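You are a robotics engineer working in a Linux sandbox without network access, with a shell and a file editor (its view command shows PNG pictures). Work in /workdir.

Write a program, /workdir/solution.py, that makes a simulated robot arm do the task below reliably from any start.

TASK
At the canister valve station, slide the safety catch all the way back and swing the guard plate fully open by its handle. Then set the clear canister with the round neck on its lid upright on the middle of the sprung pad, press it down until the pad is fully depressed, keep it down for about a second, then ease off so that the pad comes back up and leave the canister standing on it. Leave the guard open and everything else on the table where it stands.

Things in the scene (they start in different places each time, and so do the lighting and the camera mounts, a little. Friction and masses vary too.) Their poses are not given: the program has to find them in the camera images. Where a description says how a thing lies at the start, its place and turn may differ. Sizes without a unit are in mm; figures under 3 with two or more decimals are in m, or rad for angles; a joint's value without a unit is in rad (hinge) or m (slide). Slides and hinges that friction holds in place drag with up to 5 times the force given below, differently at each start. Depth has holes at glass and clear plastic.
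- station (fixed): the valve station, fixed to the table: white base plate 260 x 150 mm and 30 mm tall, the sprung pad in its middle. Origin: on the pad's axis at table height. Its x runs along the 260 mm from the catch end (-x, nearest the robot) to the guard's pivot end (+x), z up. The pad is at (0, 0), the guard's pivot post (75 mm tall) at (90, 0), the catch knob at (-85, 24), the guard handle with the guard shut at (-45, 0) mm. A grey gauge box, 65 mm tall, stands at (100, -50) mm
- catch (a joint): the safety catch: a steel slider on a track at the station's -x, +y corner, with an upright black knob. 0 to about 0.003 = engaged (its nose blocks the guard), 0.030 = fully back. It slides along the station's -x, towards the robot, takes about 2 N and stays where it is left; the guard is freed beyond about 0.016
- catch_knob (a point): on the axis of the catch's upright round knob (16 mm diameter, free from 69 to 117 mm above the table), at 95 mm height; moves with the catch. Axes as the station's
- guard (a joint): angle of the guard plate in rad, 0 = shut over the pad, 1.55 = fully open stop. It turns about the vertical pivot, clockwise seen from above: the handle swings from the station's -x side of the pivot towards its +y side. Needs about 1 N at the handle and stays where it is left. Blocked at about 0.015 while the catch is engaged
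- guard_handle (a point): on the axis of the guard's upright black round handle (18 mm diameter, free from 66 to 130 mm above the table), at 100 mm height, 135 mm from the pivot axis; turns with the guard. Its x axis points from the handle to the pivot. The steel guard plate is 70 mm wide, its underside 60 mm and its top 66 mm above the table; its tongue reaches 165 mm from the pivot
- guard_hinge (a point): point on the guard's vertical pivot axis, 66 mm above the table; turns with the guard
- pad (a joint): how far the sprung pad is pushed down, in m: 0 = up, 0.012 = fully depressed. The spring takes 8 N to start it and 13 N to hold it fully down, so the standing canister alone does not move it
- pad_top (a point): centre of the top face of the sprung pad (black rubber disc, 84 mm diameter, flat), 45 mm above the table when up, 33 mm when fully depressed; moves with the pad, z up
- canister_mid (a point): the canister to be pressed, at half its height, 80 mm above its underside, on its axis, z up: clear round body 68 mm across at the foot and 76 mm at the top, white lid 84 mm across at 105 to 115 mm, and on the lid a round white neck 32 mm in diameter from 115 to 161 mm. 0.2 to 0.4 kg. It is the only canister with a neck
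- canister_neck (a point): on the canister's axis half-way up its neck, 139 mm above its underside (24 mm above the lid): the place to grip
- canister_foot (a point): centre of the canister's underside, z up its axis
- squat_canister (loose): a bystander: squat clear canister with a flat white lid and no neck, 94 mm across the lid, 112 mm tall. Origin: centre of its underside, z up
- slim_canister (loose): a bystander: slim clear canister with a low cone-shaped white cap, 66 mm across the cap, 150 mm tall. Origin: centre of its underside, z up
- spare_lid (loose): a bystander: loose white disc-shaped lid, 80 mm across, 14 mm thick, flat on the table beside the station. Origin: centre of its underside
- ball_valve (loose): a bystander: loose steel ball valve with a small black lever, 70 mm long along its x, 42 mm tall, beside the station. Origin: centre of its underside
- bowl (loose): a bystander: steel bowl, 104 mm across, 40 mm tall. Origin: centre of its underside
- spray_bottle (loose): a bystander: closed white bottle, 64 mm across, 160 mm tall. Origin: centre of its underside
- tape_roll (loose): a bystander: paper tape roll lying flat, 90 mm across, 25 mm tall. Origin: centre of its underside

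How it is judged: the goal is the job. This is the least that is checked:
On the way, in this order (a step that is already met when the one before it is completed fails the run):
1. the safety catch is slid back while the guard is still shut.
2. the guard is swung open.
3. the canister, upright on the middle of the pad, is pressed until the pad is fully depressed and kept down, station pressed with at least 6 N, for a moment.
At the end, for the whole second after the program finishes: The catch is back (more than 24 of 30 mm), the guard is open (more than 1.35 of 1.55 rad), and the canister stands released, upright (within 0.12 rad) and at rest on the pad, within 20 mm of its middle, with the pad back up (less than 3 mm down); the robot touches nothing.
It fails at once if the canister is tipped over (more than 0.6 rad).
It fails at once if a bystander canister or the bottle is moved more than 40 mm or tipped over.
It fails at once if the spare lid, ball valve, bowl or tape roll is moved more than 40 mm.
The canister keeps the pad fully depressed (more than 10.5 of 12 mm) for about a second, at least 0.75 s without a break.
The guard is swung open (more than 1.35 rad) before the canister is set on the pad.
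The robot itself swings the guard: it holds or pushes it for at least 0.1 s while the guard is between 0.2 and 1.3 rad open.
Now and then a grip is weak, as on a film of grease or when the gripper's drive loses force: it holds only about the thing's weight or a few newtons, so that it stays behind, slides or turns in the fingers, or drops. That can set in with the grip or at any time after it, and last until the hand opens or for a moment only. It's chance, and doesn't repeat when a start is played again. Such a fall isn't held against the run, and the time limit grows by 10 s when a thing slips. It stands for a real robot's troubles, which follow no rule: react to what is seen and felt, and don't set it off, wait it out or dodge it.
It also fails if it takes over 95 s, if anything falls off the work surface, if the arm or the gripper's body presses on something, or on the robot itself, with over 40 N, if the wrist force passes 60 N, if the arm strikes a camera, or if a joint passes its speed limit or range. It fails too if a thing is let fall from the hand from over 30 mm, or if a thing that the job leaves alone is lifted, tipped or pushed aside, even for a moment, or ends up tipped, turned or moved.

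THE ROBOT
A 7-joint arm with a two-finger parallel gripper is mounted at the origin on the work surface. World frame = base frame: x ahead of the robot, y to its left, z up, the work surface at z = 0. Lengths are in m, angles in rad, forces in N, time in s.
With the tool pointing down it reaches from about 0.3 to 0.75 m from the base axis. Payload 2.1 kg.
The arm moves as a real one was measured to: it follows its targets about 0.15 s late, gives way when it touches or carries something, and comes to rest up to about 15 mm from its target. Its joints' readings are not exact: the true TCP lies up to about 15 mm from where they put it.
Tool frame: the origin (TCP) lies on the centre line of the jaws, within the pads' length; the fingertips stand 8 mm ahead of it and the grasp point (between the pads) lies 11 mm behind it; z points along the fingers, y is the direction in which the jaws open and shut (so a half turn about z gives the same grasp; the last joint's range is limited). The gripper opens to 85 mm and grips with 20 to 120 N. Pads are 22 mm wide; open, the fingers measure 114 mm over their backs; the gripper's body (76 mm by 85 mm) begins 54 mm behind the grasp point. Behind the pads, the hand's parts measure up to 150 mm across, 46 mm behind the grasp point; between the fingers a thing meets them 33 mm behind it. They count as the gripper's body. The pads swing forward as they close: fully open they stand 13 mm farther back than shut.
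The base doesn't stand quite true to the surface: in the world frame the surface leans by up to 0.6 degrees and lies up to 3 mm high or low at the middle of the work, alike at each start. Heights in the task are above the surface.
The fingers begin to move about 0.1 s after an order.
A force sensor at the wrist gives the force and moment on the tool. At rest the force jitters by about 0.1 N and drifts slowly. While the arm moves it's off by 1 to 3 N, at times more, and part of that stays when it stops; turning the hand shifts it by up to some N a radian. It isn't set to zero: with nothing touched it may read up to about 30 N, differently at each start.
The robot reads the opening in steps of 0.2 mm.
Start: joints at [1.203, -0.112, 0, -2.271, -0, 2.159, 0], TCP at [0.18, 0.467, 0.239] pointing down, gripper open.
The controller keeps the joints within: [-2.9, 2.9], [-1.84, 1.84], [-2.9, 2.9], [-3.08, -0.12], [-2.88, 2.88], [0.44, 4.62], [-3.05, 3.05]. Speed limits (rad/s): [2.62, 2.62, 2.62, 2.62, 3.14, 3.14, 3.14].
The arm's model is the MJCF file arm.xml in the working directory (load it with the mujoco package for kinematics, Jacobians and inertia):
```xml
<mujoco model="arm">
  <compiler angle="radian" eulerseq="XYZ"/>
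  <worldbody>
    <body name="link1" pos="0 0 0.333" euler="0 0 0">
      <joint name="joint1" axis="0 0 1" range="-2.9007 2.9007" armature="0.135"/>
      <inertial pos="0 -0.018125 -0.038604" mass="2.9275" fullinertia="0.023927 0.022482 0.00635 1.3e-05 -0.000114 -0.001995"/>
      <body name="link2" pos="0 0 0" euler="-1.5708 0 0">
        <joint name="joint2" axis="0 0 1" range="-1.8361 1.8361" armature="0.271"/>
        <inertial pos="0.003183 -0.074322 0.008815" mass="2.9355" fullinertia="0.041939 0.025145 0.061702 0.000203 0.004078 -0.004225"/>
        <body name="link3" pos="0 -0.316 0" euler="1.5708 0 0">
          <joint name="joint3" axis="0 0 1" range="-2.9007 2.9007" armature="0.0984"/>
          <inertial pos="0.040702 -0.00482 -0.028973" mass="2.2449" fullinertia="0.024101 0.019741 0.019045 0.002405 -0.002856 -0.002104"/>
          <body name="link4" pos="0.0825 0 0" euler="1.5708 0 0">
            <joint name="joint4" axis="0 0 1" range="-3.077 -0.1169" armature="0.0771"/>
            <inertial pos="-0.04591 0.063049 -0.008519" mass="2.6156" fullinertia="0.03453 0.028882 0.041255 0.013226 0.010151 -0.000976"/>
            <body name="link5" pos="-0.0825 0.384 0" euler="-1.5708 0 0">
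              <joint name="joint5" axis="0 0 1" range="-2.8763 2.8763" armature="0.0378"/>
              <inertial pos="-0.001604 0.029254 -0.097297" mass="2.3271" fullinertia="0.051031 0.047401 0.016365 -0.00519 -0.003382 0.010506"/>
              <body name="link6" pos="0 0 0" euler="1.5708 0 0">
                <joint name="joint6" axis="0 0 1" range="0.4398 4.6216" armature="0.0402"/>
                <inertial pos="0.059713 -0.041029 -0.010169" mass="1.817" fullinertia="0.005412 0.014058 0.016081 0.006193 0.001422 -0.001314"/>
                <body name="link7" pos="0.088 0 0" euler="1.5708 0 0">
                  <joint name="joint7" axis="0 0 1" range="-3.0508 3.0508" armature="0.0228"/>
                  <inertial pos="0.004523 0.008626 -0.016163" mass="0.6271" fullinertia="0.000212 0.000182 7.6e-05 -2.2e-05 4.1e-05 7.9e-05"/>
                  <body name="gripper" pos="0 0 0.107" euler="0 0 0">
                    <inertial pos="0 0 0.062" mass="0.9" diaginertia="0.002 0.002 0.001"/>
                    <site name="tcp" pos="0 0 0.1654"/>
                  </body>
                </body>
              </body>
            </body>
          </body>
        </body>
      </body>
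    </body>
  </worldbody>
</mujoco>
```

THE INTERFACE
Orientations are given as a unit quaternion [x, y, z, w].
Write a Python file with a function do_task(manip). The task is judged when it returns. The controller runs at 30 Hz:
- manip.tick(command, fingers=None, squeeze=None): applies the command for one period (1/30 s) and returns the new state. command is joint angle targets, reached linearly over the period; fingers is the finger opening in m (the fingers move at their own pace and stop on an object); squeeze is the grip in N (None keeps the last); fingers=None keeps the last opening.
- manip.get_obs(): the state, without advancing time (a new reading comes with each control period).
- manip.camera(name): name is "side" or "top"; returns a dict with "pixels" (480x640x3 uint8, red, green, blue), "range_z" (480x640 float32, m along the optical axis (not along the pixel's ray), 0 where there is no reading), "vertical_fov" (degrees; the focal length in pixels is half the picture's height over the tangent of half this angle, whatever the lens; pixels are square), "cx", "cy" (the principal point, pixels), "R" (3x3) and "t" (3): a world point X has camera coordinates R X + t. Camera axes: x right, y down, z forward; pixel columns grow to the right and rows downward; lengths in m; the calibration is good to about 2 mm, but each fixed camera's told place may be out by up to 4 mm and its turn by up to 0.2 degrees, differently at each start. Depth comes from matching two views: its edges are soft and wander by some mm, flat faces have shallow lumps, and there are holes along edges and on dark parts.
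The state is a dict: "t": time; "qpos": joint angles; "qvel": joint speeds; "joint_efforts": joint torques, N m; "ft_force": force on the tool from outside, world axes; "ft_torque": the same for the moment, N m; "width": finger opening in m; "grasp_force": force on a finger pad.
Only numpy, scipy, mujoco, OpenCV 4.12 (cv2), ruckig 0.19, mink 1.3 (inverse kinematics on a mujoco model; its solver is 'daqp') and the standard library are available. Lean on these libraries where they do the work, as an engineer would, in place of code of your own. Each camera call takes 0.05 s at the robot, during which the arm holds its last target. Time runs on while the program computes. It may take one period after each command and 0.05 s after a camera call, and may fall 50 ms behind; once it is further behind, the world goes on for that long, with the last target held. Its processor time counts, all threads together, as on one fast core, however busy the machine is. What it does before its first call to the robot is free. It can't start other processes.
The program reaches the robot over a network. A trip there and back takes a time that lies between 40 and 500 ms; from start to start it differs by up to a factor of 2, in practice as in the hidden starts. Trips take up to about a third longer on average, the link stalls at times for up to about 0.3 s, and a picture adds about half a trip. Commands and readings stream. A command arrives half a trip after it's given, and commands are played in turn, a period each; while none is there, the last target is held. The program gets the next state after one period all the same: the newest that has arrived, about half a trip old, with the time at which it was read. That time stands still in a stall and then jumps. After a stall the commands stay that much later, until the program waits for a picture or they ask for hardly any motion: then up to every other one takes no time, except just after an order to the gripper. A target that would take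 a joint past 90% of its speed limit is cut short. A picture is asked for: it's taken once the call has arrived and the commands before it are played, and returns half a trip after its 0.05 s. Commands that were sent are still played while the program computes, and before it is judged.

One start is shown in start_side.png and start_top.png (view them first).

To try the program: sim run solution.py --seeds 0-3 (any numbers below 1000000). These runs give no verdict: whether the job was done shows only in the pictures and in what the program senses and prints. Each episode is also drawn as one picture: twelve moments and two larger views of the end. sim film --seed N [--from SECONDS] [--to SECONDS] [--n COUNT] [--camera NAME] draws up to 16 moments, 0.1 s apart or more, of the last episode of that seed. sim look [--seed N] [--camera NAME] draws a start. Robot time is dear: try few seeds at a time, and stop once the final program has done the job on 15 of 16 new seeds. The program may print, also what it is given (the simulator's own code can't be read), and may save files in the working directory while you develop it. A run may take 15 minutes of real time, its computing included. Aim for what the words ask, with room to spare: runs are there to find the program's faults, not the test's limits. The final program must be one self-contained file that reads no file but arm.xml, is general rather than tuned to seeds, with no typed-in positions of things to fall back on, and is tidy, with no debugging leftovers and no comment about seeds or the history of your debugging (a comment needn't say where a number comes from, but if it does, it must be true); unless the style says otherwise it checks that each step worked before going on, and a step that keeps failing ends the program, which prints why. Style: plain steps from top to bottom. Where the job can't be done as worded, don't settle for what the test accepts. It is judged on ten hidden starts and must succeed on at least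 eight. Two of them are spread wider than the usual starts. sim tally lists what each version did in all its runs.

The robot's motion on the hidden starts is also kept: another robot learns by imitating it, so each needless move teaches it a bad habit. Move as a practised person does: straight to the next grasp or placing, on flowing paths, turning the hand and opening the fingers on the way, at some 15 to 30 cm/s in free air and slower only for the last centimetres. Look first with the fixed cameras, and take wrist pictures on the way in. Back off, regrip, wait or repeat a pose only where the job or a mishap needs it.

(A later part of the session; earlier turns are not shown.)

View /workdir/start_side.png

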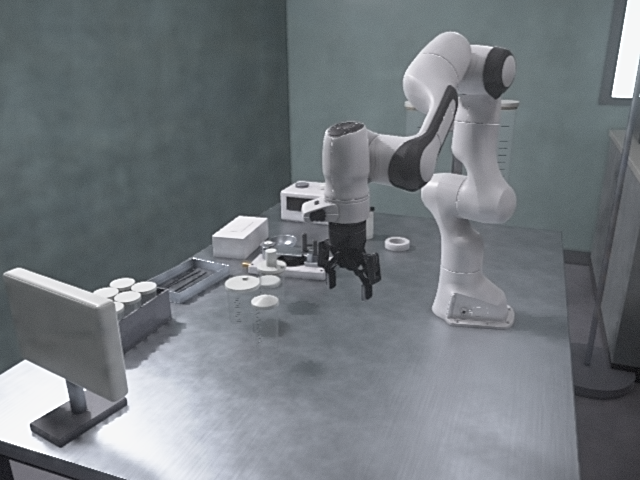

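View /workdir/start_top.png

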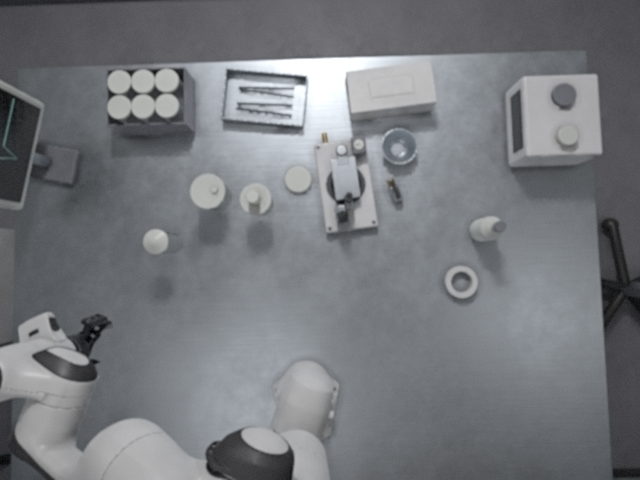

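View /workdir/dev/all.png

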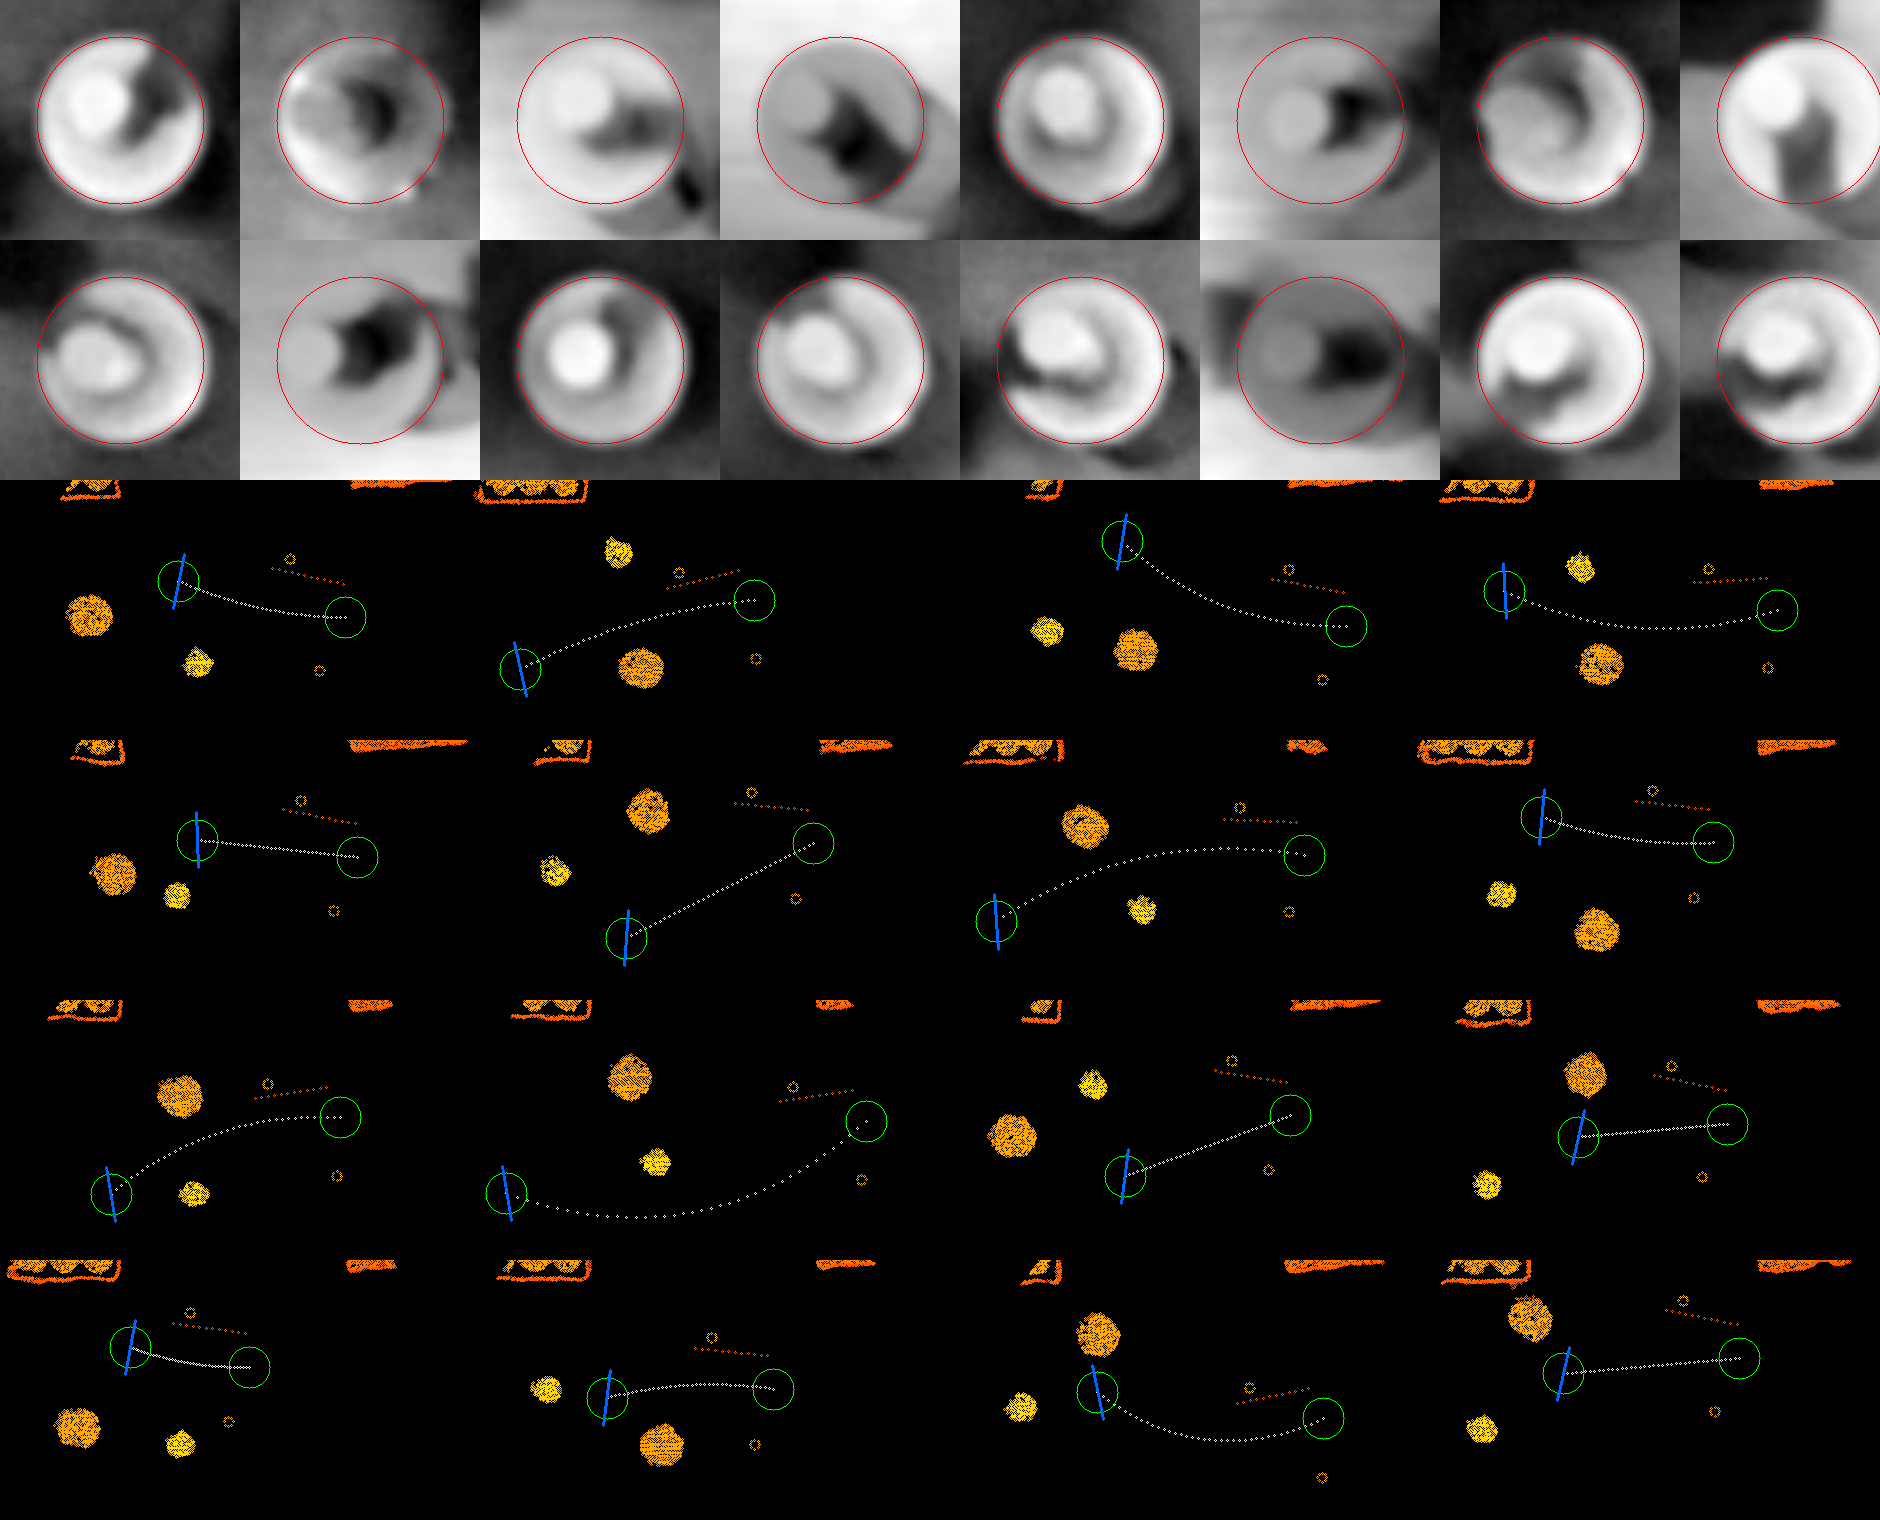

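```bash
cd /workdir; cat > wrap.py <<'E'
import pickle
exec(open('solution.py').read())
_do=do_task; LOG=[];PICS=[];EV=[];ARM=[]
np.set_printoptions(suppress=True,precision=1,linewidth=150)
def spy(name):
    f=getattr(Arm,name)
    def g(s,*a,**k):
        t=s.state['t'];r=f(s,*a,**k)
        EV.append((name,t,s.state['t'],len(LOG),r if isinstance(r,(bool,np.bool_)) else None,(s.pose-s.target)*1e3,s.width,s.force,s.state['grasp_force']));return r
    setattr(Arm,name,g)
for n in('move','grip','release','settle','look'): spy(n)
_t=Arm.tick
def tk(s,*a,**k):
    _t(s,*a,**k);LOG.append((s.target.copy(),s.pose.copy(),s.push.copy(),s.state,s.plan.q.copy()));ARM[:]=[s]
Arm.tick=tk
_l=Arm.learn
def ln(s,rows,sur,noise):
    _l(s,rows,sur,noise);print(' learn',sur*1e3,'->',s.sensitivity(s.sensed)@s.errors*1e3)
Arm.learn=ln
class M:
    def __init__(s,m): s.m=m;s.tick=m.tick;s.get_obs=m.get_obs
    def camera(s,n):
        p=s.m.camera(n);PICS.append((n,p,s.m.get_obs()));return p
def do_task(m):
    m=M(m);_do(m);arm=ARM[0];T=arm.state['t'];n=len(LOG);ne=len(EV)
    v=View(PICS[0][1]);st=find_station(v)
    w=look_again(arm,v,st.origin);c=find_canister(w)
    print(' END t=%.1f catch %.0f guard %.2f'%(T,read_catch(w,st)*1e3,read_guard(w,st)),c and (st.local(c[0])*1e3,c[1]),'id',round(st.origin[0]*1e4))
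    pickle.dump(dict(log=LOG[:n],pics=PICS,ev=EV[:ne]),open('dev/r_%d.pkl'%round(st.origin[0]*1e4),'wb'))
E
cat > show.py <<'E'
import pickle,sys,numpy as np,cv2
np.set_printoptions(suppress=True,precision=1,linewidth=170)
D=pickle.load(open('dev/r_%s.pkl'%sys.argv[1],'rb'))
for e in D['ev']: print('%-8s %.2f-%.2f'%e[:3],e[3],e[4],e[5],round(e[6]*1e3,1),e[7]-D['log'][0][3]['ft_force'],round(e[8],1))
L=D['log'];t=np.array([l[3]['t'] for l in L]);tg=np.array([l[0] for l in L]);p=np.array([l[1] for l in L]);F=np.array([l[3]['ft_force'] for l in L]);F-=F[0]
def plot(ys,name):
    im=np.full((220,1800,3),255,np.uint8);ys=np.array(ys);lo,hi=ys.min(),ys.max()+1e-9
    for k in range(int(t[-1])+1): x=int(k/t[-1]*1790);cv2.line(im,(x,0),(x,220),(220,220,220));cv2.putText(im,str(k),(x,215),0,.4,(0,0,0))
    y0=int(205-(0-lo)/(hi-lo)*195);cv2.line(im,(0,y0),(1800,y0),(180,180,180))
    for y,c in zip(ys,[(0,0,255),(0,160,0),(255,0,0),(0,0,0)]): cv2.polylines(im,[np.c_[t/t[-1]*1790,205-(y-lo)/(hi-lo)*195].astype(np.int32)],False,c)
    cv2.putText(im,'%s %.1f..%.1f'%(name,lo,hi),(5,15),0,.5,(0,0,0));return im
from scipy.spatial import KDTree
fine=np.stack([np.interp(np.arange(0,len(t)-1,.1),np.arange(len(t)),tg[:,j]) for j in range(3)],1)
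err=[]
for i in range(len(t)):
    w=fine[max(0,i-12)*10:i*10+1];d=p[i,:3]-w;err.append(d[np.argmin((d**2).sum(1))])
sp=np.linalg.norm(np.gradient(p[:,:3],axis=0),axis=1)*3e4
cv2.imwrite('dev/plot.png',np.vstack([plot([tg[:,2]*1e3,p[:,2]*1e3],'z'),plot([np.linalg.norm(np.gradient(tg[:,:3],axis=0),axis=1)*3e4,sp],'speed'),plot(np.array(err).T*1e3,'path err'),plot(F.T,'F'),plot([[l[3]['width']*1e3 for l in L],[l[3]['grasp_force'] for l in L]],'w,gf')]))
E
sim run wrap.py --seeds 0-1
```

```text
seed 0: ran (32.14 s, 0.49 s of it while the program computed)
  peaks (forces smoothed over 0.04 s; joint_speed as a share of its limit): {'wrist_N': 27.52, 'joint_speed': 0.52}
  printed:
     learn [ 3.2  1.6 -0.3] -> [ 2.4  1.4 -0.2]
     learn [-0.] -> [ 2.4  1.5 -0.3]
     learn [0.8] -> [ 2.5  1.8 -0.4]
    The canister was not set down and pressed; looking for it.
    Done: catch back, guard open, canister pressed and standing on the pad.
     END t=28.4 catch 30 guard 1.51 (array([-18.7,   1.8]), 0.045) id 5040
seed 1: ran (31.86 s, 0.45 s of it while the program computed)
  peaks (forces smoothed over 0.04 s; joint_speed as a share of its limit): {'wrist_N': 29.39, 'joint_speed': 0.53}
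  printed:
     learn [-3.2  5.7 -2. ] -> [-3.1  4.9 -1.2]
     learn [4.5] -> [-3.4  6.3 -1.2]
     learn [2.4] -> [-3.8  7.4 -1.4]
    The canister was not set down and pressed; looking for it.
    Done: catch back, guard open, canister pressed and standing on the pad.
     END t=28.3 catch 30 guard 1.55 (array([-13.5,   9.4]), 0.045) id 5395
seed 0 drawn, picture: /workdir/pics/film_22_0.png
seed 1 drawn, picture: /workdir/pics/film_22_1.png
2 run
```

```bash
cd /workdir; python show.py 5040
```

View /workdir/dev/plot.png

View /workdir/pics/film_22_0.png

```text
look     0.00-0.12 0 None [ 0.  0.  0. -0.] 85.4 [ 0.2  0.  -0.1] 0.0
move     0.12-3.17 86 True [-4.4  3.1 -7.5  5. ] 54.9 [ 5.1 -8.9 -2.7] 0.0
settle   3.17-3.44 94 None [ 0.5  1.3 -3.3  3.4] 54.9 [ 5.3 -8.8  0.2] 0.0
look     3.44-3.61 94 None [ 0.5  1.3 -3.1  3.4] 54.9 [ 5.4 -8.7 -0.3] 0.0
move     3.61-4.37 117 True [-2.6  1.4 -7.3 -2.1] 54.9 [ 5.  -8.8 -2.5] 0.0
grip     4.37-4.84 131 True [ 1.1 -0.5 -2.7 -2.2] 14.8 [ 6.2 -6.5 -1.2] 52.4
move     4.84-5.47 150 True [-0.   0.1 -3.1 -1.6] 14.8 [ 17.5 -11.  -20.6] 50.7
settle   5.67-5.84 161 None [-0.4  0.2 -3.6 -1.6] 14.8 [ 16.4 -10.6   3.4] 53.3
release  5.84-6.21 172 None [-2.2  0.5 -2.7 -1.6] 32.0 [ 5.4 -9.  -0.9] 0.0
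move     6.21-7.04 197 True [ 6.7 -2.8 -3.7 -6. ] 69.9 [ 7.4 -8.8  0.5] 0.0
grip     7.04-7.61 214 True [ 4.  -1.8 -5.3  2.5] 17.0 [ 6.3 -7.  -3.6] 51.2
move     7.61-9.31 265 True [ 9.5  5.9 -3.9 14.2] 17.0 [-4.3 -9.9 -0.2] 52.2
settle   9.45-9.68 276 None [ 9.5  5.8 -3.8  6.8] 17.0 [-2.5 -9.7 -4.2] 52.3
release  9.68-10.03 287 None [ 4.2  1.2 -2.   7. ] 31.5 [  0.8 -11.6  -2.2] 0.0
move     10.03-12.34 356 True [-3.  -1.2 -6.5  3.5] 69.9 [ -1.6 -13.9  -1.2] 0.0
grip     12.34-12.80 370 True [-0.4 -0.4 -2.4  3.5] 31.2 [  1.8 -15.    5.8] 50.1
move     12.80-15.67 456 True [-4.1  2.7 -3.8  2.3] 31.1 [ -3.1 -13.2   4. ] 49.7
settle   17.90-18.11 529 None [-1.6  0.4 -1.3  2.4] 31.1 [ -5.3 -12.5   4.4] 48.7
release  18.11-18.51 541 None [-1.6  0.5 -0.9  2.5] 52.9 [ -1.4 -14.3   0.2] 0.0
move     18.51-19.31 565 True [ 3.5  0.5 -0.6  2.2] 69.9 [ -2.4 -14.6   1.7] 0.0
look     19.31-19.52 565 None [ 1.9  1.  -2.7  2.2] 69.9 [ -1.3 -14.5  -0.3] 0.0
release  19.52-19.73 571 None [-0.3  0.2 -2.5  2.5] 69.9 [ -2.  -13.8   0.5] 0.0
move     19.73-21.30 618 True [-3.5 -1.8 -4.3  5.4] 69.9 [ -2.1 -12.5  -0.3] 0.0
look     21.30-21.45 618 None [-2.7 -3.  -4.4 -0.2] 69.9 [ -1.3 -14.4  -0. ] 0.0
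move     21.45-23.14 669 True [ 3.   0.6 12.  -0.8] 69.9 [ -1.1 -14.5   1.4] 0.0
grip     23.14-23.75 687 True [ 1.7  0.8 -1.8 -1. ] 32.1 [  3.  -14.5   2.3] 40.7
move     23.75-24.75 717 True [-0.5 -1.4 11.6 -5. ] 30.3 [ -6.7 -12.1   9.1] 52.4
settle   26.81-27.14 789 None [-1.1  0.3 -0.5 -0.2] 30.3 [ -1.5 -14.7   3.6] 51.6
release  27.14-27.54 801 None [-1.5  0.4 -1.2 -0.2] 44.7 [ -2.  -13.9  -0.7] 0.0
move     27.54-28.26 822 True [ 3.5  0.1  2.  -0.1] 69.9 [ -2.2 -14.1   1.9] 0.0
look     28.26-28.42 822 None [ 2.1  0.5 -0.8 -0. ] 69.9 [ -2.  -14.3   0.4] 0.0
```

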